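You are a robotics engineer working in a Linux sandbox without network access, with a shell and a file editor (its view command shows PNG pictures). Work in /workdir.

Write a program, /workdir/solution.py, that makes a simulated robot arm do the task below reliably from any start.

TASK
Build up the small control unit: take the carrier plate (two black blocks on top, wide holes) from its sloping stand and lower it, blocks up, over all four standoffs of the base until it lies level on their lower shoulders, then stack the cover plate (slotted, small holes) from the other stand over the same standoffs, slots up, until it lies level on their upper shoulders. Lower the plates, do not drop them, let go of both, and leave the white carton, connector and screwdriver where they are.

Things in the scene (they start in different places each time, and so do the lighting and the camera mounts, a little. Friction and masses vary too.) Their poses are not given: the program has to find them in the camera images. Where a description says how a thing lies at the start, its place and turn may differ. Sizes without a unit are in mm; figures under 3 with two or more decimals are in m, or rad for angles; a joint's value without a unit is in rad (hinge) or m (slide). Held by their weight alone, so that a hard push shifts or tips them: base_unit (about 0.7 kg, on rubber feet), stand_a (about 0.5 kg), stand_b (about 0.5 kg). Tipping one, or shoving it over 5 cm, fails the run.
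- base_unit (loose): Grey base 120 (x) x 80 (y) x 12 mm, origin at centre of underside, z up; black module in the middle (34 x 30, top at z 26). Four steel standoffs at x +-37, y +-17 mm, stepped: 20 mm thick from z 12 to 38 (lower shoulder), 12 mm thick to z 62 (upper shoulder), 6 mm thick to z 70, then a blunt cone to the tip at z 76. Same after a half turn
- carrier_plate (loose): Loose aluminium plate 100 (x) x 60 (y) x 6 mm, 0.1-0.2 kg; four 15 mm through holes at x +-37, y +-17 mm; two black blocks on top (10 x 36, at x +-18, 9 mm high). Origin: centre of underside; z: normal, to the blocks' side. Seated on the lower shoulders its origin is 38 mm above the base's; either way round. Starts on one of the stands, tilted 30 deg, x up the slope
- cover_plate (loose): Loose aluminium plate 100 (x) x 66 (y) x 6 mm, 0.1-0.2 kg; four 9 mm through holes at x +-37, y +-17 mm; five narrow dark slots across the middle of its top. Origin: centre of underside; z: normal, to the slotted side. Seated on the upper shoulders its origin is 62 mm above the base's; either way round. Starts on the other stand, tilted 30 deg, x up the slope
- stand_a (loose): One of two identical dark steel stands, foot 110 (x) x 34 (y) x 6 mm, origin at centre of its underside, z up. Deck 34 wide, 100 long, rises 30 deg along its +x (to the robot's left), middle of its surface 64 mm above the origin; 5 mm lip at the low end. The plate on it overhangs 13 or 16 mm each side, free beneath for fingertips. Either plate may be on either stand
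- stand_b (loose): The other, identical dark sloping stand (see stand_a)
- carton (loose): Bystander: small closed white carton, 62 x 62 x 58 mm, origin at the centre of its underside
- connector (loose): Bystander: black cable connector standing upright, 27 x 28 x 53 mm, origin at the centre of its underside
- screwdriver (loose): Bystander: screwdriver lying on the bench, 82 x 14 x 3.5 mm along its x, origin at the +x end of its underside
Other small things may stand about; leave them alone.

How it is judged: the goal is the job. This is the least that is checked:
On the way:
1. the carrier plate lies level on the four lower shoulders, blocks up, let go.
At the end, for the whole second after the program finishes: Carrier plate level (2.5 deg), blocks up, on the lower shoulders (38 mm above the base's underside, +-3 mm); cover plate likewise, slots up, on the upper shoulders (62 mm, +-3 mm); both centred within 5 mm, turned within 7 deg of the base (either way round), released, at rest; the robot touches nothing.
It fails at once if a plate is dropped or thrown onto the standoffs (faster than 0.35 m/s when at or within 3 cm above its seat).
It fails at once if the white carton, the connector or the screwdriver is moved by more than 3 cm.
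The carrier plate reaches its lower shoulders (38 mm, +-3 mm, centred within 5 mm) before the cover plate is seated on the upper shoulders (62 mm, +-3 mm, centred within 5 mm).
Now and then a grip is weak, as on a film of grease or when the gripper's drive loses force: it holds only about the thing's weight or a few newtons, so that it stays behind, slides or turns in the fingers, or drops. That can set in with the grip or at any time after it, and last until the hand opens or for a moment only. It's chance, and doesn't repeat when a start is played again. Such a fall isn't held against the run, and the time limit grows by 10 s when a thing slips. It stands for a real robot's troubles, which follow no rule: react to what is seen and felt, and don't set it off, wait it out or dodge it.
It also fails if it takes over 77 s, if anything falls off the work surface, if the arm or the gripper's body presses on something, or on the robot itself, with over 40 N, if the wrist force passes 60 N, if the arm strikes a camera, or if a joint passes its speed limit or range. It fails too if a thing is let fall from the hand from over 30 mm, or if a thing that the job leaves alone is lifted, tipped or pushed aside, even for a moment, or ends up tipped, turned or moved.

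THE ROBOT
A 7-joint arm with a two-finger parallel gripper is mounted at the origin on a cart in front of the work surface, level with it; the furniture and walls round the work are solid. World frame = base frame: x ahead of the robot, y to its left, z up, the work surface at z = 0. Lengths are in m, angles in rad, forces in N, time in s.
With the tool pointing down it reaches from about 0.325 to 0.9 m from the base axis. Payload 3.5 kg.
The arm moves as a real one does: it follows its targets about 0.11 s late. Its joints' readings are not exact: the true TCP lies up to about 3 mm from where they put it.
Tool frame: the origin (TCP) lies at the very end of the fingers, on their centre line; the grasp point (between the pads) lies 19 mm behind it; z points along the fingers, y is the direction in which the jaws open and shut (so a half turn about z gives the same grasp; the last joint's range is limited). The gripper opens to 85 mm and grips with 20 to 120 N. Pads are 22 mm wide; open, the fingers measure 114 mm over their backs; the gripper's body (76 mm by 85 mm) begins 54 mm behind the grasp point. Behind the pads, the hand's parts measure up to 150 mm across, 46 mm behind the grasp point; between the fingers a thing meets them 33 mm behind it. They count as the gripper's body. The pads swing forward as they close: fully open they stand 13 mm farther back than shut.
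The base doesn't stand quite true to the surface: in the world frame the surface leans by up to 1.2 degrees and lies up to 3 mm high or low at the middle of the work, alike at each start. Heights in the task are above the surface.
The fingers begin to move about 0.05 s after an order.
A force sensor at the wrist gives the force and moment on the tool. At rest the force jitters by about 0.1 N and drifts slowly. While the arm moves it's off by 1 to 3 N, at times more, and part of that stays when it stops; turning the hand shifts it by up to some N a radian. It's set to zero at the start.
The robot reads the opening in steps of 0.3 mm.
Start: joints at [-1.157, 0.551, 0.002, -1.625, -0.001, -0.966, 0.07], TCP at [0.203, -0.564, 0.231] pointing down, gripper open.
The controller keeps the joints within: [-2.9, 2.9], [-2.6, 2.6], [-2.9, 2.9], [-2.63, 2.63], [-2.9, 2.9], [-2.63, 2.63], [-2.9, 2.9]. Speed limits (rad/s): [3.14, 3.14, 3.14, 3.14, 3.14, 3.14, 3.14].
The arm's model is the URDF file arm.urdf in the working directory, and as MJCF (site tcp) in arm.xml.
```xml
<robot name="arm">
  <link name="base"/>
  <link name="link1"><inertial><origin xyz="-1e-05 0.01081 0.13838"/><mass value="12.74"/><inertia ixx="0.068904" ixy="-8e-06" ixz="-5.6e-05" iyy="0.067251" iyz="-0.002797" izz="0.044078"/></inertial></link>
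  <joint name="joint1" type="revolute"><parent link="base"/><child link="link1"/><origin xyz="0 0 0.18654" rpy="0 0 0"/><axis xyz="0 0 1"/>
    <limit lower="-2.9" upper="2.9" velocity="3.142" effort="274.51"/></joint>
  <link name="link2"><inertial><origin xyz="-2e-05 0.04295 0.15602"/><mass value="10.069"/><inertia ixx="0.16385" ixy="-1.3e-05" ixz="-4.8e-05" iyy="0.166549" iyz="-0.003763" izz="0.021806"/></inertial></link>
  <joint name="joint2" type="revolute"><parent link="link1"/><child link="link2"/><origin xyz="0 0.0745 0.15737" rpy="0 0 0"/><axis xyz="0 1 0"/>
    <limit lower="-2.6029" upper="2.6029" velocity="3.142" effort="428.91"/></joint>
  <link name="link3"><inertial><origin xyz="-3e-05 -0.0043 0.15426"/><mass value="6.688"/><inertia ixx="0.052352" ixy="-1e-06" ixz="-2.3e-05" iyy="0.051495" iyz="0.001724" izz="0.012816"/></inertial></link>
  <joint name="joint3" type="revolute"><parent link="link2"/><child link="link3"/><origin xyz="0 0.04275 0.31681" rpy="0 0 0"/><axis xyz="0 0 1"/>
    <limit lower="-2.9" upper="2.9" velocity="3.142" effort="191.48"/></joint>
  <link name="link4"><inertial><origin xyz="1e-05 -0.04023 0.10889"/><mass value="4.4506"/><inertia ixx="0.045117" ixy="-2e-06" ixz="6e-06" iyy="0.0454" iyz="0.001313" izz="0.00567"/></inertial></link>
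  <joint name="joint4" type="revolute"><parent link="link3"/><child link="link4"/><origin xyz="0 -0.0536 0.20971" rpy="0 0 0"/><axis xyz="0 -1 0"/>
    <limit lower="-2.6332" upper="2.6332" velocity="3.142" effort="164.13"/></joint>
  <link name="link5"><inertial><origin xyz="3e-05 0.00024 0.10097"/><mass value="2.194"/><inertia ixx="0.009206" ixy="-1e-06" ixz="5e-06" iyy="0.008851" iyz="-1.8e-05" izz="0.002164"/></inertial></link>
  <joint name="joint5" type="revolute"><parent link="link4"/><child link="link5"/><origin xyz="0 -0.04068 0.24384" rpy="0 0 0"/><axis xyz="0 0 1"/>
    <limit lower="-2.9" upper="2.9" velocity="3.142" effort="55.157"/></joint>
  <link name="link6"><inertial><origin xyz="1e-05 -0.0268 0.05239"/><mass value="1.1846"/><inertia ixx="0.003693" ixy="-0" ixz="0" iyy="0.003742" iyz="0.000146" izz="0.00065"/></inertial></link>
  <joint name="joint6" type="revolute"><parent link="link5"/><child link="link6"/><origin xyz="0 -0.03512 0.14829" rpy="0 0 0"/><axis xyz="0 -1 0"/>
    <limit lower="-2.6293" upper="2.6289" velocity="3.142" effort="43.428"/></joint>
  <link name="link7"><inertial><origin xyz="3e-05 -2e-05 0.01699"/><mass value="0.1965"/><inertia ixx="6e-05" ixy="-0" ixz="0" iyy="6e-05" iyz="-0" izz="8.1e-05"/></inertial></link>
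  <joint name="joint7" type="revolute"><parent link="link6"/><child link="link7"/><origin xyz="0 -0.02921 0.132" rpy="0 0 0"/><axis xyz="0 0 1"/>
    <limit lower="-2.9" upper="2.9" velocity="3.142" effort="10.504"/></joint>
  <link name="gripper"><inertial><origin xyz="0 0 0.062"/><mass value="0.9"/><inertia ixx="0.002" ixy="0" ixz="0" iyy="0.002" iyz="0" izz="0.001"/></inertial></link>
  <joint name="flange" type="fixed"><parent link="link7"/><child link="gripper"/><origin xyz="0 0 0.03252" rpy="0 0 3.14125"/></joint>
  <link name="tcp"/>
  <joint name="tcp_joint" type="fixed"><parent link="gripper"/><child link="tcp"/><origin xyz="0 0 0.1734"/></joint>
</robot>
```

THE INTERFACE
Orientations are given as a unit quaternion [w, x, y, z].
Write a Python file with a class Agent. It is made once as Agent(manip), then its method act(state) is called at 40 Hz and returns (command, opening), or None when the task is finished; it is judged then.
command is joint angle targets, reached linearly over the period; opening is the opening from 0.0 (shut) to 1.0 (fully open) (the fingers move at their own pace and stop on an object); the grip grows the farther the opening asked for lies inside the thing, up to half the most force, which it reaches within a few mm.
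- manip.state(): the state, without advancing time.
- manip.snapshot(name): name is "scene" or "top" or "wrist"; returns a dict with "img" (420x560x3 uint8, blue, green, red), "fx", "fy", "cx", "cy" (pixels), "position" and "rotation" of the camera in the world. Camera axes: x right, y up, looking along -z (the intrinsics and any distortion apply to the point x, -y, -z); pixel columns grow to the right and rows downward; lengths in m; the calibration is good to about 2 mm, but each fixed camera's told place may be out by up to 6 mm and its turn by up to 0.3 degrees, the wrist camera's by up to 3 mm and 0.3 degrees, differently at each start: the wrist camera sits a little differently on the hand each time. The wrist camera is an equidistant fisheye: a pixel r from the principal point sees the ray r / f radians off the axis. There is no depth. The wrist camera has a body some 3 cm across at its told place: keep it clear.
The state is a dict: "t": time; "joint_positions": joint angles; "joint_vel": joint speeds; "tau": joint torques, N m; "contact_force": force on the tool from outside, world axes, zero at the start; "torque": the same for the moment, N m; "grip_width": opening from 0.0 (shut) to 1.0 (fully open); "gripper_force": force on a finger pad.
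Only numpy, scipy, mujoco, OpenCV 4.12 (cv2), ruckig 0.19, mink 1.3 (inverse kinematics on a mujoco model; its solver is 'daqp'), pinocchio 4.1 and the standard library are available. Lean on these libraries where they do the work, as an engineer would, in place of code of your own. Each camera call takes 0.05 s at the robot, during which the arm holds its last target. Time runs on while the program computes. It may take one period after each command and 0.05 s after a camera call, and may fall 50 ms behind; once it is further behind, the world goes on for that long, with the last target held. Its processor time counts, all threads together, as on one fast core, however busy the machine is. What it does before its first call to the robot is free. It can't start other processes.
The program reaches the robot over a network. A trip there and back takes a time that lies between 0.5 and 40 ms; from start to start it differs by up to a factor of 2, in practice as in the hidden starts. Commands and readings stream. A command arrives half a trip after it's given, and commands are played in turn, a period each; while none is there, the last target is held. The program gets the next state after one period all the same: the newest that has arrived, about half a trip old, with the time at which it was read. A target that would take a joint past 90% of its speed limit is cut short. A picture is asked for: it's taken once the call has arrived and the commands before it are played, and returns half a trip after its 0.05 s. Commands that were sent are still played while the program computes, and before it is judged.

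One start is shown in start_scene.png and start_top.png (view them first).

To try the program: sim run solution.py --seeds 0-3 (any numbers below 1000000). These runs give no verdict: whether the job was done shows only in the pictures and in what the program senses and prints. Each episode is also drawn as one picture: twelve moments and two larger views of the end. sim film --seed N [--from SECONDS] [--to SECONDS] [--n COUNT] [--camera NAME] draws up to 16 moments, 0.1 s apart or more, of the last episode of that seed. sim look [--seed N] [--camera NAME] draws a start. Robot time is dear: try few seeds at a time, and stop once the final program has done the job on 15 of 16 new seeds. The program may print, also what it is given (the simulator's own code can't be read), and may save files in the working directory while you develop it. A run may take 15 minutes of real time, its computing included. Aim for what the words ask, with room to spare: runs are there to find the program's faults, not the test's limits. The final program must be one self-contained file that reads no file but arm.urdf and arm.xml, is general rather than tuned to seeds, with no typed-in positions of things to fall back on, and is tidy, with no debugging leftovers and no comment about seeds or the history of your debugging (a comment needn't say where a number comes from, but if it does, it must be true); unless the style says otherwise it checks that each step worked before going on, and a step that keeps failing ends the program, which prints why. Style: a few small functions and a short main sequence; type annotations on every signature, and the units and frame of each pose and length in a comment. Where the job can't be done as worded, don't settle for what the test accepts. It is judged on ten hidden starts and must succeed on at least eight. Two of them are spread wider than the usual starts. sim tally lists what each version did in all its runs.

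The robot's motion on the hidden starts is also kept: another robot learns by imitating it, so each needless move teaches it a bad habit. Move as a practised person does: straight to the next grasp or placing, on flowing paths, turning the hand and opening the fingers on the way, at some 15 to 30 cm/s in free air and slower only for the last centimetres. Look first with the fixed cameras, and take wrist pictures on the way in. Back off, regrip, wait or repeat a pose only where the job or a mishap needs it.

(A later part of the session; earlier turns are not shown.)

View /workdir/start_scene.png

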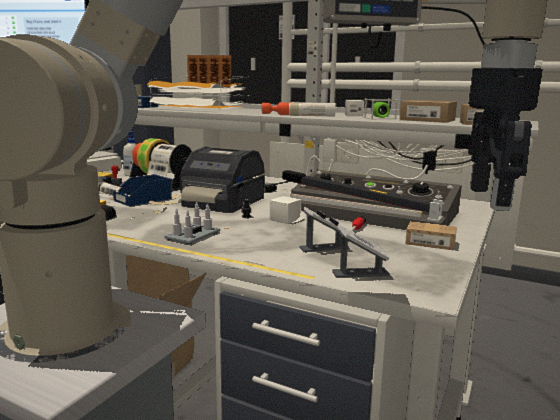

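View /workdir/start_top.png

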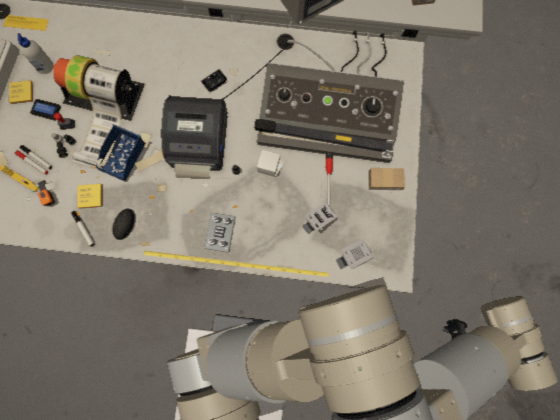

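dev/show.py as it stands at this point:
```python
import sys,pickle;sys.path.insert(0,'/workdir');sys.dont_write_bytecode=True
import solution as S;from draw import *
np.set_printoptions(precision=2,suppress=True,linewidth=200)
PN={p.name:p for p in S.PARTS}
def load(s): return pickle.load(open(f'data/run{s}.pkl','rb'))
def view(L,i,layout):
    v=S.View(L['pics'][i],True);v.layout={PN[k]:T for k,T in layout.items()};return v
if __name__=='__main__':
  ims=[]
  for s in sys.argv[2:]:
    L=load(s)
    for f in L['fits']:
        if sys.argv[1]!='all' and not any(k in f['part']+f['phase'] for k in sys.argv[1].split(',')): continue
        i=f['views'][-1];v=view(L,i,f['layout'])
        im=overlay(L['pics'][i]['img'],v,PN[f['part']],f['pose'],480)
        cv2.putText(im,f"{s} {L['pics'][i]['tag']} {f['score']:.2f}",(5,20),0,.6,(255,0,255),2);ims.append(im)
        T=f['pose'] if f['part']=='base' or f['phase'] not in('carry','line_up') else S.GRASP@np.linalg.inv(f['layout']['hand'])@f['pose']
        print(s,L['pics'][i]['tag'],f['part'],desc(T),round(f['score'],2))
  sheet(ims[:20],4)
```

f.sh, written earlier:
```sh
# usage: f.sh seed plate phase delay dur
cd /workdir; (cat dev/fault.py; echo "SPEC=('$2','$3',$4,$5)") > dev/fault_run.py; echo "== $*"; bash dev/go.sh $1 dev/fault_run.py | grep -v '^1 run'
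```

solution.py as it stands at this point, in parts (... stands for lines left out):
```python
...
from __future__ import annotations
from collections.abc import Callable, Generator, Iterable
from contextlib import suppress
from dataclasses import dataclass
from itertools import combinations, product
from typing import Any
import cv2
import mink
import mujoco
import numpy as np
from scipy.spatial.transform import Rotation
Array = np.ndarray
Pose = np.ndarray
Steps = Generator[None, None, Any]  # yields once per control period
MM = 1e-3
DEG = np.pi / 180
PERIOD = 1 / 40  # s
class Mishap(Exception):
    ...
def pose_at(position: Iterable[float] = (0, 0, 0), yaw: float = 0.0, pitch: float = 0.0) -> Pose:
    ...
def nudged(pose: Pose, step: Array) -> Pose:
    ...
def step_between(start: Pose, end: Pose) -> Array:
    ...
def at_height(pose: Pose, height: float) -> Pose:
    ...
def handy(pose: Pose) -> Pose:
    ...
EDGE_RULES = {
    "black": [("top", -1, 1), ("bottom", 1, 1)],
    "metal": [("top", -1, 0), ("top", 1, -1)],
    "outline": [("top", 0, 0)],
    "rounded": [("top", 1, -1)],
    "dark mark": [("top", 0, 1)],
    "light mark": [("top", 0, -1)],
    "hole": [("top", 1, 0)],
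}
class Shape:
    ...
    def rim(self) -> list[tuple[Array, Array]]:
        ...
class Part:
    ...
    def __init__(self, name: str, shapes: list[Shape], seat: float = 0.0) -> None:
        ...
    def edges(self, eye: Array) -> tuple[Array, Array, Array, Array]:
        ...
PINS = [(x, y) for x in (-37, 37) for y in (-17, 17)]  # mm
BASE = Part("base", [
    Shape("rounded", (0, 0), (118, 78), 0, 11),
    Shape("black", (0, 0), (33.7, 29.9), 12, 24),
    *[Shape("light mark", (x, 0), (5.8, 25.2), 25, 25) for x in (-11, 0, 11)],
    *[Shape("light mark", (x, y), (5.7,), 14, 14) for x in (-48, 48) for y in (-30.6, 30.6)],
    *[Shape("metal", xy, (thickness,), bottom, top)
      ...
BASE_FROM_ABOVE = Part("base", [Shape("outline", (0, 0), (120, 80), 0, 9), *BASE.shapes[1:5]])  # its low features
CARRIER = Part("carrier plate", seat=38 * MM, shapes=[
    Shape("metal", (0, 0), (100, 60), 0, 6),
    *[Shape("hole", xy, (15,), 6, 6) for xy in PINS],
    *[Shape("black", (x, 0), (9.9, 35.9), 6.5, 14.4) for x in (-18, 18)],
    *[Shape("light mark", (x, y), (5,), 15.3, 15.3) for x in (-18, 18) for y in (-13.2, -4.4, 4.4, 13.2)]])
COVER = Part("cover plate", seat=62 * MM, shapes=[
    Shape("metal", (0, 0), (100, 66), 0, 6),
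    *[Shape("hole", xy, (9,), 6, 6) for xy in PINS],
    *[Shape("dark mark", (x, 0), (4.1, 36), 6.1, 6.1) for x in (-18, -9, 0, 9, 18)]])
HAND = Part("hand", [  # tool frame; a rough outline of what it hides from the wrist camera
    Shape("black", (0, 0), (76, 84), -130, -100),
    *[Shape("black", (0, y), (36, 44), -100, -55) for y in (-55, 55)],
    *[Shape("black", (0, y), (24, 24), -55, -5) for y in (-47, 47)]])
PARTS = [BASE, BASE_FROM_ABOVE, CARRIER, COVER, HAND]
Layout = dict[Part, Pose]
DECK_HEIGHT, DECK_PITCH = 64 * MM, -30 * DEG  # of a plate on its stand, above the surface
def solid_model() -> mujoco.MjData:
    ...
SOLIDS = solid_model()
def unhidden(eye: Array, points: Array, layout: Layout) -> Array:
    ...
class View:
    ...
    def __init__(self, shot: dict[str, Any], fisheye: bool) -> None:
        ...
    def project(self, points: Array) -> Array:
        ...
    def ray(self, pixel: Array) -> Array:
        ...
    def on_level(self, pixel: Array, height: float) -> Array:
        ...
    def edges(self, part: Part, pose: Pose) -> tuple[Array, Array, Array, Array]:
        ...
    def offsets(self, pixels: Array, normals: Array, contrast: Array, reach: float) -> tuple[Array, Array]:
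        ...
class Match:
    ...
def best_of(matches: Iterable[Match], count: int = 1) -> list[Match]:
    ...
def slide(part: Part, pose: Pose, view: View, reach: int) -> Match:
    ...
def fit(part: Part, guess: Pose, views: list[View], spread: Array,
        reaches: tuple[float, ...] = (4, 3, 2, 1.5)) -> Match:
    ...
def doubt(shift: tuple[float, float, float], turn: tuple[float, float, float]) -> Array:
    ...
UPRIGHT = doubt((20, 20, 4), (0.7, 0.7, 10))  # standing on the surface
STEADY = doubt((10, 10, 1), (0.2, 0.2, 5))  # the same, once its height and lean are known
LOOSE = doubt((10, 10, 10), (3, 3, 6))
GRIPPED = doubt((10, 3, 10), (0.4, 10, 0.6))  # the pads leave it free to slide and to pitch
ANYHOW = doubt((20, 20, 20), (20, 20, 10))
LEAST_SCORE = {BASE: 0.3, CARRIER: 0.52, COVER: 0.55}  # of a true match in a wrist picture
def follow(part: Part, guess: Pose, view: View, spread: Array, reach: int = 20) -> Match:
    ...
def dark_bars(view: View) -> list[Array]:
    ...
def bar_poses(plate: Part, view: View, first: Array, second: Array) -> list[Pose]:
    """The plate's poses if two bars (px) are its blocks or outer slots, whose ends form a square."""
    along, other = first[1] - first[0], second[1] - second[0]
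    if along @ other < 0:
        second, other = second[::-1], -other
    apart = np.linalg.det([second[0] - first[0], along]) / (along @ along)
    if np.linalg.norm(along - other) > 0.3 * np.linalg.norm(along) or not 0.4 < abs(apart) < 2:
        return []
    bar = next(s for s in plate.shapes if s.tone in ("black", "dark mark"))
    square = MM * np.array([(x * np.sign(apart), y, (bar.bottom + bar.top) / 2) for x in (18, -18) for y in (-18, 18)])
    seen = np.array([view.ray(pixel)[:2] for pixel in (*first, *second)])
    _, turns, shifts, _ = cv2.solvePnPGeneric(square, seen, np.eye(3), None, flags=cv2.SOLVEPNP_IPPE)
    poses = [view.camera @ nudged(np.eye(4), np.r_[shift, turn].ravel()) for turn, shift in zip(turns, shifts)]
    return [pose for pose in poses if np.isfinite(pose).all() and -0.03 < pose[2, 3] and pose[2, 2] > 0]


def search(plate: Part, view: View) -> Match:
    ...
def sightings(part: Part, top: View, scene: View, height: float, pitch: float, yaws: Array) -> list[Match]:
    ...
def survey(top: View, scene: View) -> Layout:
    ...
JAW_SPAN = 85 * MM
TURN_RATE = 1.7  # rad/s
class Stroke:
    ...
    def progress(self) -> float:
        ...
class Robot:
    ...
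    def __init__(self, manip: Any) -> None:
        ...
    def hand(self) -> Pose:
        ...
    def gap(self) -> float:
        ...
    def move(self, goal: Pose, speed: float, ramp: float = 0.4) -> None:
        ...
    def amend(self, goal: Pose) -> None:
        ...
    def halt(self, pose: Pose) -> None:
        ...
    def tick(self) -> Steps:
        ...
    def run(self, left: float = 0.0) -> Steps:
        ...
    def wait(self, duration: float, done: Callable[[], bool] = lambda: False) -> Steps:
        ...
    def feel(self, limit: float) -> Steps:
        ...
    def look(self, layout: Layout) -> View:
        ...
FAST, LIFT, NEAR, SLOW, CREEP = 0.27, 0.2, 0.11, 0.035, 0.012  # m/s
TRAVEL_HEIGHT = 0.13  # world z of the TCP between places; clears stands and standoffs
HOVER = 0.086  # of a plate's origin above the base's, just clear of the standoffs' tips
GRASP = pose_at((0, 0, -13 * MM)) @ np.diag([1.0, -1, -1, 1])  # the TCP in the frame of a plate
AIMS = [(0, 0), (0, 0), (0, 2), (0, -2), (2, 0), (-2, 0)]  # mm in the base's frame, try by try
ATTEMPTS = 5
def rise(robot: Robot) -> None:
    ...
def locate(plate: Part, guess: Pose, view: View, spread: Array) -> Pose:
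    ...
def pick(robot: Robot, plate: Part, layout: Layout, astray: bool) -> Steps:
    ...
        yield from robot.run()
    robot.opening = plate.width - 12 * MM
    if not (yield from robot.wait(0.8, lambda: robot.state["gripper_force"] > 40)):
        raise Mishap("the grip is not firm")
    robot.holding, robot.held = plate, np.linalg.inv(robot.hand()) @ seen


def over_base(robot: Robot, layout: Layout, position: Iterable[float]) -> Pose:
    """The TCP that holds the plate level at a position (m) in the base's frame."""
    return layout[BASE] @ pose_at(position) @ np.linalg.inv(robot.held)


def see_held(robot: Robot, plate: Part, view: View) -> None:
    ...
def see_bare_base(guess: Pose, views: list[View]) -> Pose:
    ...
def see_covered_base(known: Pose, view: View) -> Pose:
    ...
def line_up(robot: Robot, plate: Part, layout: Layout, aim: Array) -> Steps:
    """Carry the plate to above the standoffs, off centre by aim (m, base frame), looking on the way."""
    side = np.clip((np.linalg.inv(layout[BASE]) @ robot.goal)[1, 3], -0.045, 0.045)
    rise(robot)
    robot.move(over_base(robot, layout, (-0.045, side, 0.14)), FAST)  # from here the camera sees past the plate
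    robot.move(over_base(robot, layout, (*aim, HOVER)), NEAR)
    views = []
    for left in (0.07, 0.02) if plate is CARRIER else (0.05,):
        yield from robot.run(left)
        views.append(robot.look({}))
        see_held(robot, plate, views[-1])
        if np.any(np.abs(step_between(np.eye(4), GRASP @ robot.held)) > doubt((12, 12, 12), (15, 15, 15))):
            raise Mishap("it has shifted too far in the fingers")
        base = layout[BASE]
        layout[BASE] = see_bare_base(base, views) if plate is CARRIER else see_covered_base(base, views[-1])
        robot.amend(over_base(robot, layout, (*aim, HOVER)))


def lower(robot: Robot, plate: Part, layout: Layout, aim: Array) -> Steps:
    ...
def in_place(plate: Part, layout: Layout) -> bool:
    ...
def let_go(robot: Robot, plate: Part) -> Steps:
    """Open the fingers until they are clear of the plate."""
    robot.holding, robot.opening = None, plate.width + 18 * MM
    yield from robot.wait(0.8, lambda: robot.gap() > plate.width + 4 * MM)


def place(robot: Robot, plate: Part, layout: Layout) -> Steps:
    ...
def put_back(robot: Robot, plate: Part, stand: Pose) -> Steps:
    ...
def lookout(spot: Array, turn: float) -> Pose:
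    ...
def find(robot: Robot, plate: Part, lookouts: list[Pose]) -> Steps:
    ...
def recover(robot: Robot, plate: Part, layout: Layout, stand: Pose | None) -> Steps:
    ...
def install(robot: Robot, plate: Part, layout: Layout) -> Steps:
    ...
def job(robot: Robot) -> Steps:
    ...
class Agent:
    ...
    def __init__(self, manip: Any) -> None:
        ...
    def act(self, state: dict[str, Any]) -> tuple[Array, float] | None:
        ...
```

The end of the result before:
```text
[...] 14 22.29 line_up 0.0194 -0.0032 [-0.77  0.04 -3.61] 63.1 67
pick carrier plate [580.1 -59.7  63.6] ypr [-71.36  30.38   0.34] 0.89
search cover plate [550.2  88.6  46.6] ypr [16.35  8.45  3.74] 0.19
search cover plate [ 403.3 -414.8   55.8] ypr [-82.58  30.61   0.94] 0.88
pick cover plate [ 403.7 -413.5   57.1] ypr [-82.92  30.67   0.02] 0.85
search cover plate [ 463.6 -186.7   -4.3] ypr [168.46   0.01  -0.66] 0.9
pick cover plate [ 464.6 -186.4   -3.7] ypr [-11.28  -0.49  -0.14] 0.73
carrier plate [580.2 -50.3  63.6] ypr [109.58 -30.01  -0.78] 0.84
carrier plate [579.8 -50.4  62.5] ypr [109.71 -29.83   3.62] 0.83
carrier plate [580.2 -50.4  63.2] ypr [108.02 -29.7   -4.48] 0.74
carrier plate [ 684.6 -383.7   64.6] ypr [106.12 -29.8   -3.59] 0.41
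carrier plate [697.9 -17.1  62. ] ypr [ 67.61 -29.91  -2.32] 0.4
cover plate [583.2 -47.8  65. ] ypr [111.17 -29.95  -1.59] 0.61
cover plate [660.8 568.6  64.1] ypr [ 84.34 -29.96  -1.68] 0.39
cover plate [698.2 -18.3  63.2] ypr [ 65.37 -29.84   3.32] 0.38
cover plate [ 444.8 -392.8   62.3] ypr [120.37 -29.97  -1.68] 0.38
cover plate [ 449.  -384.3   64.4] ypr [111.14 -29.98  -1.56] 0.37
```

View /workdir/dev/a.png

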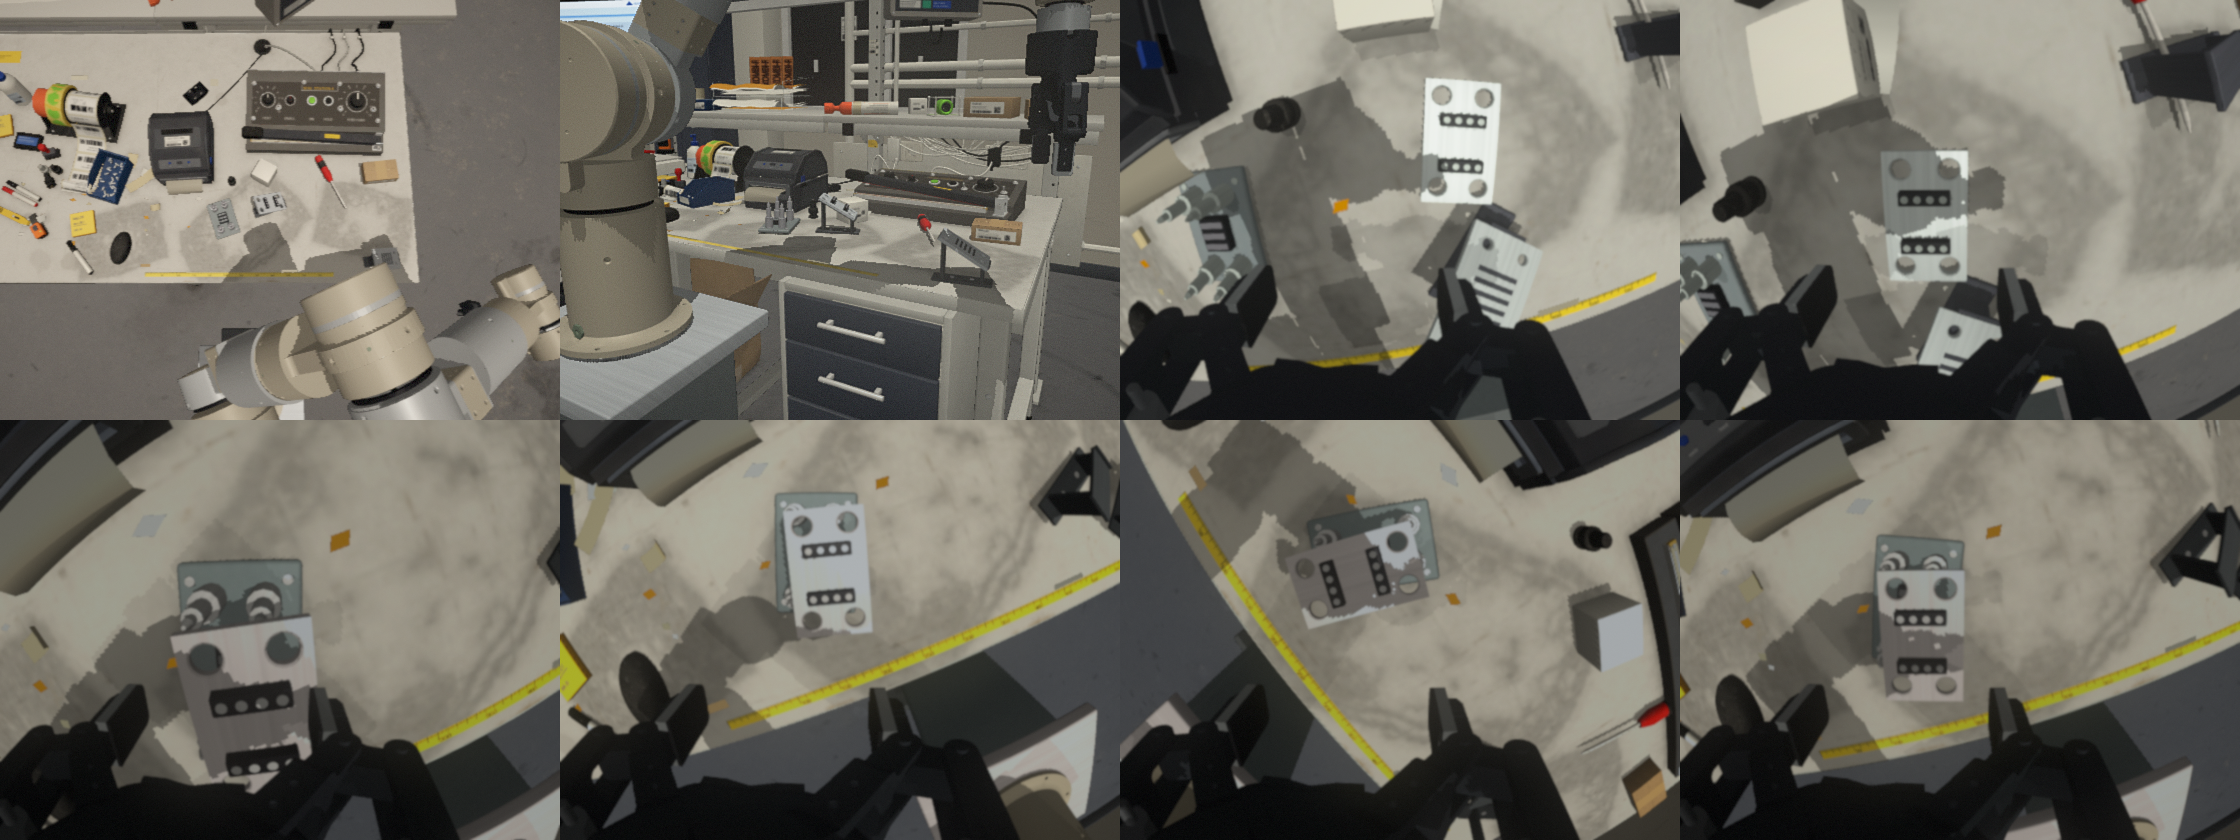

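```bash
cd /workdir; cat > dev/db.py <<'E'
from show import *
ims=[]
for s,i in((15,6),(15,7),(15,8),(2,None),(4,None)):
    L=load(s)
    if i is None: i=L['fits'][11 if s==2 else 2]['views'][-1]
    v=S.View(L['pics'][i],True);im=L['pics'][i]['img'].copy()
    for b in S.dark_bars(v): cv2.line(im,*[tuple(p) for p in np.rint(b).astype(int)],(0,0,255))
    ims.append(im)
sheet(ims,3)
E
python dev/db.py
```

View /workdir/dev/a.png

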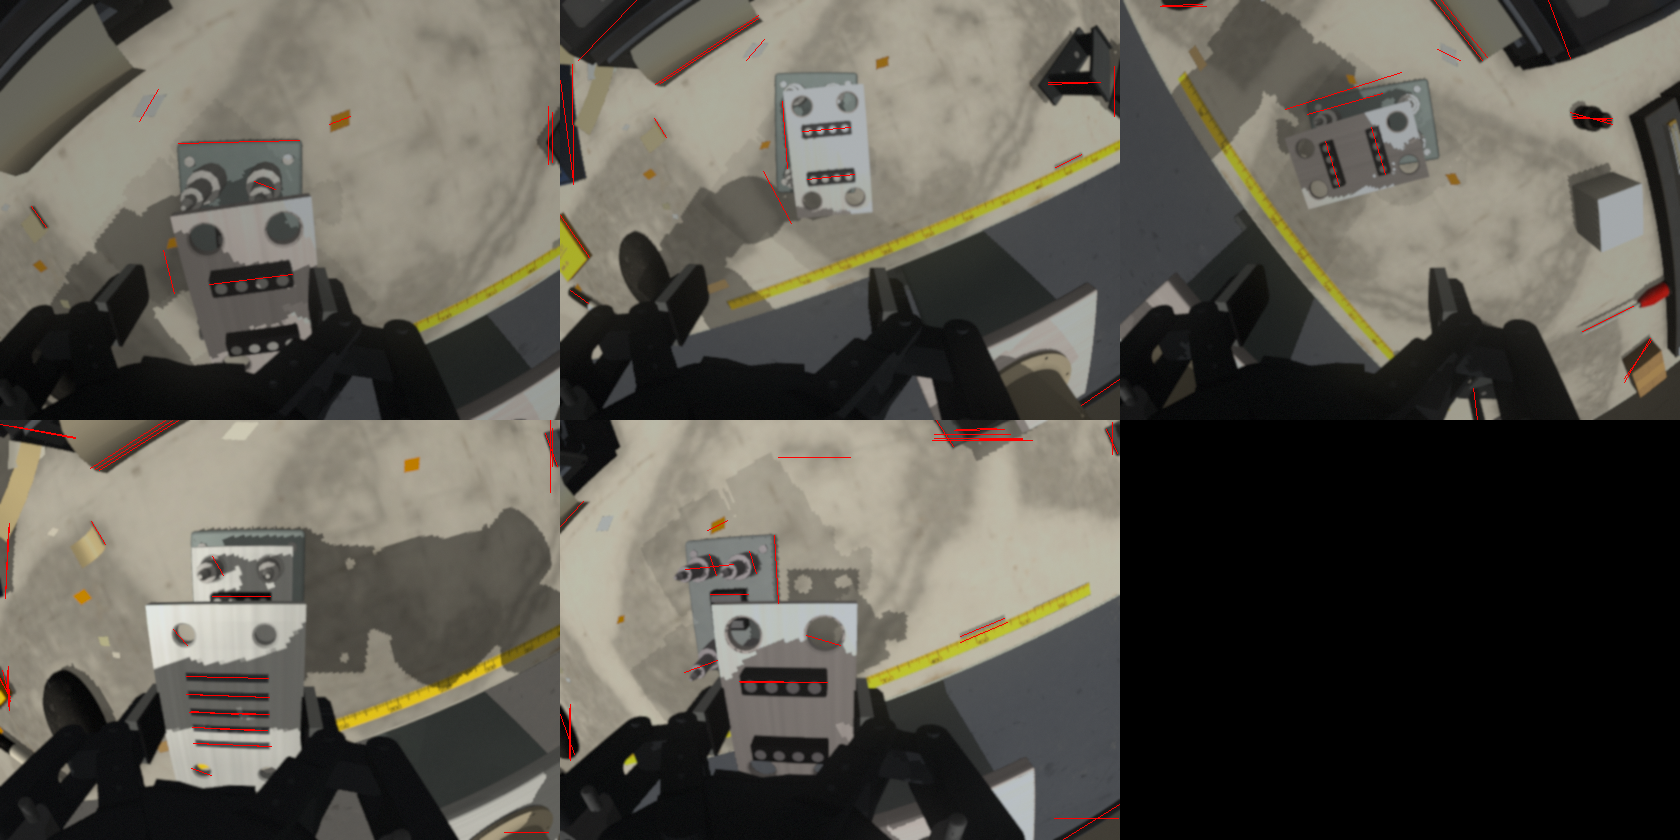

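```bash
cd /workdir; cat > dev/ts2.py <<'E'
from show import *
import time
cases=[]
for s in range(6,16):
    L=load(s)
    for f in L['fits']:
        if f['part']!='base' and f['phase'] in('pick','search','let_go') and (f['score']>.6 or s==15): cases.append((s,f,view(L,f['views'][-1],{'hand':f['layout']['hand']})))
o=cv2.solvePnPGeneric
for nm in ('IPPE','SQPNP','AP3P'):
    cv2.solvePnPGeneric=lambda *a,flags:o(*a,flags=getattr(cv2,'SOLVEPNP_'+nm))
    t=time.process_time();bad=[]
    for s,f,v in cases:
        try: m=S.search(PN[f['part']],v)
        except cv2.error as e: bad.append((s,'err'));continue
        if m.score<.6: bad.append((s,f['phase'],f['views'][-1],round(m.score,2)))
    print(nm,len(cases),bad,(time.process_time()-t)/len(cases))
E
python dev/ts2.py
```

```text
IPPE 53 [(8, 'let_go', 14, 0.14), (15, 'search', 6, 0.0), (15, 'search', 7, 0.14)] 0.2491453303018868
SQPNP 53 [(15, 'search', 6, 0.0)] 0.22241518701886795
AP3P 53 [(15, 'search', 6, 0.0)] 0.2963430637547169
```

```bash
cd /workdir; python - <<'E'
s=open('solution.py').read()
def R(a,b):
    global s
    assert a in s,a
    s=s.replace(a,b)
R("SOLVEPNP_IPPE","SOLVEPNP_AP3P")
i=s.index("def pick");j=s.index("def over_base")
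s=s[:i]+'''def come_in(robot: Robot, plate: Part, layout: Layout) -> Steps:
    """Head for the plate along its normal, and measure it on the way."""
    robot.opening = plate.width + CLEARANCE
    guess = layout[plate]
    lead_in = max(0.1, (TRAVEL_HEIGHT - (guess @ GRASP)[2, 3]) / guess[2, 2])
    robot.move(guess @ pose_at((0, 0, lead_in)) @ GRASP, FAST)
    robot.move(guess @ pose_at((0, 0, 0.025)) @ GRASP, NEAR)
    yield from robot.run(left=0.06)
    seen = layout[plate] = locate(plate, guess, robot.look({}), LOOSE)
    if np.linalg.norm(seen[:3, 3] - guess[:3, 3]) > 0.03 or seen[:3, 2] @ guess[:3, 2] < np.cos(12 * DEG):
        raise Mishap("it is not where it was seen")
    robot.amend(seen @ pose_at((0, 0, 0.025)) @ GRASP)


def pick(robot: Robot, plate: Part, layout: Layout, astray: bool) -> Steps:
    """Grip the plate across its width; if it has gone astray, feel the way down to it."""
    yield from come_in(robot, plate, layout)
    low = layout[plate][2, 3] < 0.035  # then the fingertips may meet what it lies on
    swing = pose_at((0, 0, PAD_SWING if low else 0))
    robot.move(layout[plate] @ GRASP @ swing, 0.02 if astray else 0.07, ramp=0.3)
    yield from robot.run(left=0.03)
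    touched = yield from robot.feel(6 if astray else 12)
    if touched and (np.linalg.inv(layout[plate]) @ robot.goal)[2, 3] > -4 * MM:
        raise Mishap("the fingers met something on the way in")
    if touched or low:
        robot.move(robot.goal @ pose_at((0, 0, -PAD_SWING)), SLOW, ramp=0.1)
        yield from robot.run()
    for robot.opening in np.linspace(robot.opening, plate.width - 12 * MM, 12):
        yield from robot.tick()
    if not (yield from robot.wait(0.6, lambda: robot.state["gripper_force"] > 40)):
        raise Mishap("the grip is not firm")
    robot.holding, robot.held = plate, np.linalg.inv(robot.hand()) @ layout[plate]


'''+s[j:]
R("    for robot.opening in np.linspace(robot.opening, plate.width - 12 * MM, 12):\n","    for opening in np.linspace(robot.opening, plate.width - 12 * MM, 11):\n        robot.opening = opening\n")
R("None, plate.width + 18 * MM","None, plate.width + CLEARANCE")
R("AIMS = ","CLEARANCE = 15 * MM  # by which the open jaws are wider than a plate\nPAD_SWING = 6.5 * MM  # by which the pads move forward as they close from there\nAIMS = ")
R('''        if np.any(np.abs(step_between(np.eye(4), GRASP @ robot.held)) > doubt((12, 12, 12), (15, 15, 15))):
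''','''        slid = GRASP @ robot.held  # from the usual grip; too far, and the hand would meet the base
        if abs(slid[0, 3]) > 12 * MM or slid[2, 3] > 10 * MM or slid[2, 2] < np.cos(15 * DEG):
''')
open('solution.py','w').write(s)
E
bash dev/f.sh 13 car line_up 1.3 0.3; bash dev/f.sh 16 cov line_up 0.7 0.3; bash dev/f.sh 17 car line_up 2.0 0.3;  bash dev/f.sh 18 cov line_up 2.0 0.3; bash dev/f.sh 19 car line_up 0.45 0.3
```

```text
== 13 car line_up 1.3 0.3
seed 13: ran (28.01 s, 1.58 s of it while the program computed)
  peaks : {'wrist_N': 34.8, 'joint_speed': 0.65}
  printed:
    Trouble with the carrier plate: it slipped out of the fingers.
    Trouble with the cover plate: it is not where it was seen.
    0.1:pick 4.8:line_up 6.6:MISHAP it slipped out of the fingers 6.6:recover 6.6:let_go 7.1:pick 10.7:line_up 13.0:lower 15.1:let_go 15.3:pick 17.1:MISHAP it is not where it was seen 17.1:recover 17.1:let_go 17.7:pick 21.8:line_up 24.0:lower 25.7:let_go end 26.7
    scores car0.90 car0.84 car0.79 car0.73 bas0.65 car0.70 bas0.57 car0.81 cov0.22 cov0.90 cov0.90 cov0.81 cov0.78 car0.77 cov0.82
seed 13 drawn, picture: /workdir/pics/film_54_13.png
== 16 cov line_up 0.7 0.3
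seed 16: ran (21.43 s, 1.23 s of it while the program computed)
  peaks : {'wrist_N': 8.44, 'joint_speed': 0.59}
  printed:
    Trouble with the cover plate: it slipped out of the fingers.
    Giving up: the cover plate cannot be found top side up.
    0.1:pick 4.6:line_up 7.5:lower 9.4:let_go 9.6:pick 13.2:line_up 14.4:MISHAP it slipped out of the fingers 14.4:recover 14.4:let_go 20.1:MISHAP the cover plate cannot be found top side up end 20.1
    scores car0.88 car0.75 bas0.68 car0.74 bas0.62 car0.77 cov0.92 cov0.27 cov0.36 cov0.19 cov0.23
seed 16 drawn, picture: /workdir/pics/film_55_16.png
== 17 car line_up 2.0 0.3
seed 17: ran (26.15 s, 1.05 s of it while the program computed)
  peaks : {'wrist_N': 17.68, 'joint_speed': 0.54}
  printed:
    Trouble with the carrier plate: it slipped out of the fingers.
    0.1:pick 4.9:line_up 7.0:lower 7.4:MISHAP it slipped out of the fingers 7.4:recover 7.4:let_go 9.0:pick 12.2:line_up 13.4:lower 15.4:let_go 15.5:pick 19.7:line_up 22.1:lower 23.8:let_go end 24.8
    scores car0.91 car0.74 bas0.69 car0.81 bas0.60 car0.00 car0.86 car0.84 car0.75 bas0.71 car0.75 bas0.62 car0.80 cov0.88 cov0.76 car0.83 cov0.85
seed 17 drawn, picture: /workdir/pics/film_56_17.png
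== 18 cov line_up 2.0 0.3
seed 18: stopped at 25.08 s: the force at the wrist passed 60 N (25.08 s, 2.44 s of it while the program computed)
  peaks : {'wrist_N': 66.05, 'joint_speed': 0.73}
  printed:
    Trouble with the cover plate: it slipped out of the fingers.
    Trouble with the cover plate: the fingers met something on the way in.
    Trouble with the cover plate: the fingers met something on the way in.
seed 18 drawn, picture: /workdir/pics/film_57_18.png
== 19 car line_up 0.45 0.3
seed 19: ran (24.35 s, 1.03 s of it while the program computed)
  peaks : {'wrist_N': 7.82, 'joint_speed': 0.33}
  printed:
    Trouble with the carrier plate: it slipped out of the fingers.
    0.1:pick 4.9:line_up 5.8:MISHAP it slipped out of the fingers 5.8:recover 5.8:let_go 6.3:pick 9.7:line_up 11.9:lower 13.7:let_go 13.9:pick 17.9:line_up 20.3:lower 22.0:let_go end 23.0
    scores car0.90 car0.90 car0.92 car0.76 bas0.63 car0.76 bas0.53 car0.81 cov0.89 cov0.80 car0.84 cov0.82
seed 19 drawn, picture: /workdir/pics/film_58_19.png
```

View /workdir/pics/film_57_18.png

```bash
cd /workdir; python - <<'E'
import sys;sys.path.insert(0,'dev')
from show import *
L=load(13)
F=np.array([np.linalg.norm(x[0]['contact_force']) for x in L['ticks']]);k=F.argmax()
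for st,r,tg,h,ph,_ in L['ticks'][k-22:k+8]: print(f"{st['t']:.2f}",ph,tg[2,3].round(4),h[2,3].round(4),st['contact_force'],round(st['grip_width']*85,1),round(st['gripper_force']))
for f in L['fits']: print(f['phase'],f['part'],desc(f['pose']),round(f['score'],2)) if f['phase'] in('pick','search') else 0
L6=load(16)
sheet([c['img'] for c in L6['pics'][-4:]]+[L['pics'][i]['img'] for i in(4,5,9,10)],4)
E
sim film --seed 18 --from 16 --to 25 --n 12 --camera wrist
```

View /workdir/dev/a.png

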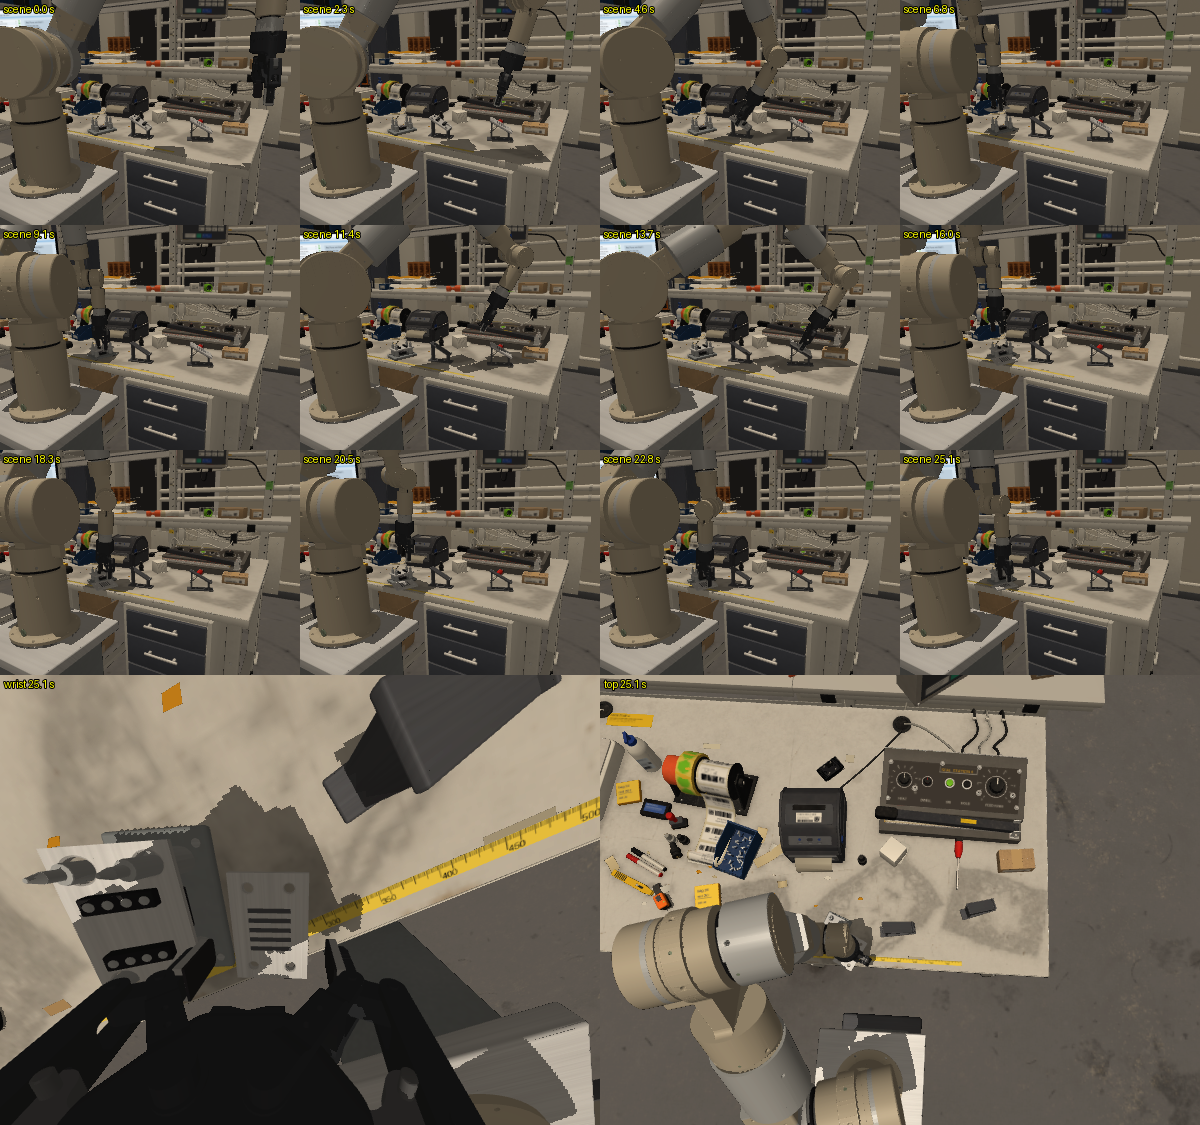

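```text
20.69 pick -0.0087 -0.0058 [ 0.14 -0.05 -0.04] 81.1 0
20.72 pick -0.0092 -0.0063 [ 0.53 -0.56  0.02] 81.1 0
20.74 pick -0.0097 -0.0068 [ 0.37 -0.56  0.22] 81.1 0
20.77 pick -0.0102 -0.0073 [ 0.11 -0.81  0.24] 81.1 0
20.79 pick -0.0107 -0.0078 [-0.18 -0.19 -0.32] 81.1 0
20.82 pick -0.0112 -0.0083 [-0.25 -0.14 -0.1 ] 81.1 0
20.84 pick -0.0117 -0.0088 [0.32 0.14 0.02] 81.1 0
20.87 pick -0.0122 -0.0093 [0.58 0.4  0.01] 81.1 0
20.89 pick -0.0127 -0.0098 [0.23 0.07 0.19] 81.1 0
20.92 pick -0.0132 -0.0103 [ 0.92  0.03 -0.17] 81.1 0
20.94 pick -0.0137 -0.0108 [0.63 0.13 0.09] 81.1 0
20.97 pick -0.0142 -0.0113 [0.6  0.3  0.21] 81.1 0
20.99 pick -0.0147 -0.0118 [ 0.74  0.1  -0.09] 81.1 0
21.02 pick -0.0152 -0.0123 [ 0.73 -0.17 -0.08] 81.1 0
21.04 pick -0.0157 -0.0128 [ 0.54 -0.18 -0.23] 81.1 0
21.07 pick -0.0162 -0.0133 [ 0.66  0.32 -0.07] 81.1 0
21.09 pick -0.0167 -0.0138 [ 0.52 -0.45 -0.04] 81.1 0
21.12 pick -0.0172 -0.0143 [ 0.33 -0.45  0.06] 81.1 0
21.14 pick -0.0177 -0.0148 [0.29 0.01 0.05] 81.1 0
21.17 pick -0.0152 -0.0153 [-1.12  3.53 31.71] 81.1 17
21.19 pick -0.0149 -0.0152 [-1.62  2.5  17.49] 81.1 8
21.22 pick -0.0143 -0.0153 [-1.32  4.2  37.29] 81.1 19
21.24 pick -0.0135 -0.0153 [-3.66  5.48 43.86] 81.1 22
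21.27 pick -0.0126 -0.0153 [-1.37  4.35 28.58] 81.1 14
21.29 pick -0.0118 -0.0152 [-2.5   3.44 24.41] 81.1 12
21.32 pick -0.0109 -0.0151 [-0.95  1.66 10.24] 81.1 5
21.34 pick -0.01 -0.0149 [ 0.12  0.26 -0.18] 81.1 0
21.37 pick -0.0093 -0.0146 [-0.02 -0.38 -0.2 ] 81.1 0
21.39 pick -0.0089 -0.014 [ 0.18 -0.51  0.2 ] 81.1 0
21.42 pick -0.0088 -0.0131 [ 0.19 -0.45 -0.11] 81.1 0
pick carrier plate [ 634.4 -276.9   60.6] ypr [-83.51  30.49   0.25] 0.9
search carrier plate [578.2 -48.8   1.3] ypr [155.1    0.54  -0.41] 0.84
pick carrier plate [578.5 -48.    0. ] ypr [-25.05  -0.45   1.01] 0.79
pick cover plate [485.1 -29.7  62.9] ypr [-42.2   28.24  -1.88] 0.22
search cover plate [ 402.6 -109.6   -0.5] ypr [-43.75   0.03   0.35] 0.9
search cover plate [ 402.6 -109.5   -0.6] ypr [-43.77   0.07   0.31] 0.9
pick cover plate [ 403.1 -108.5   -2.2] ypr [-43.98  -0.04   0.64] 0.81
picture: /workdir/pics/part_0_18.png
```

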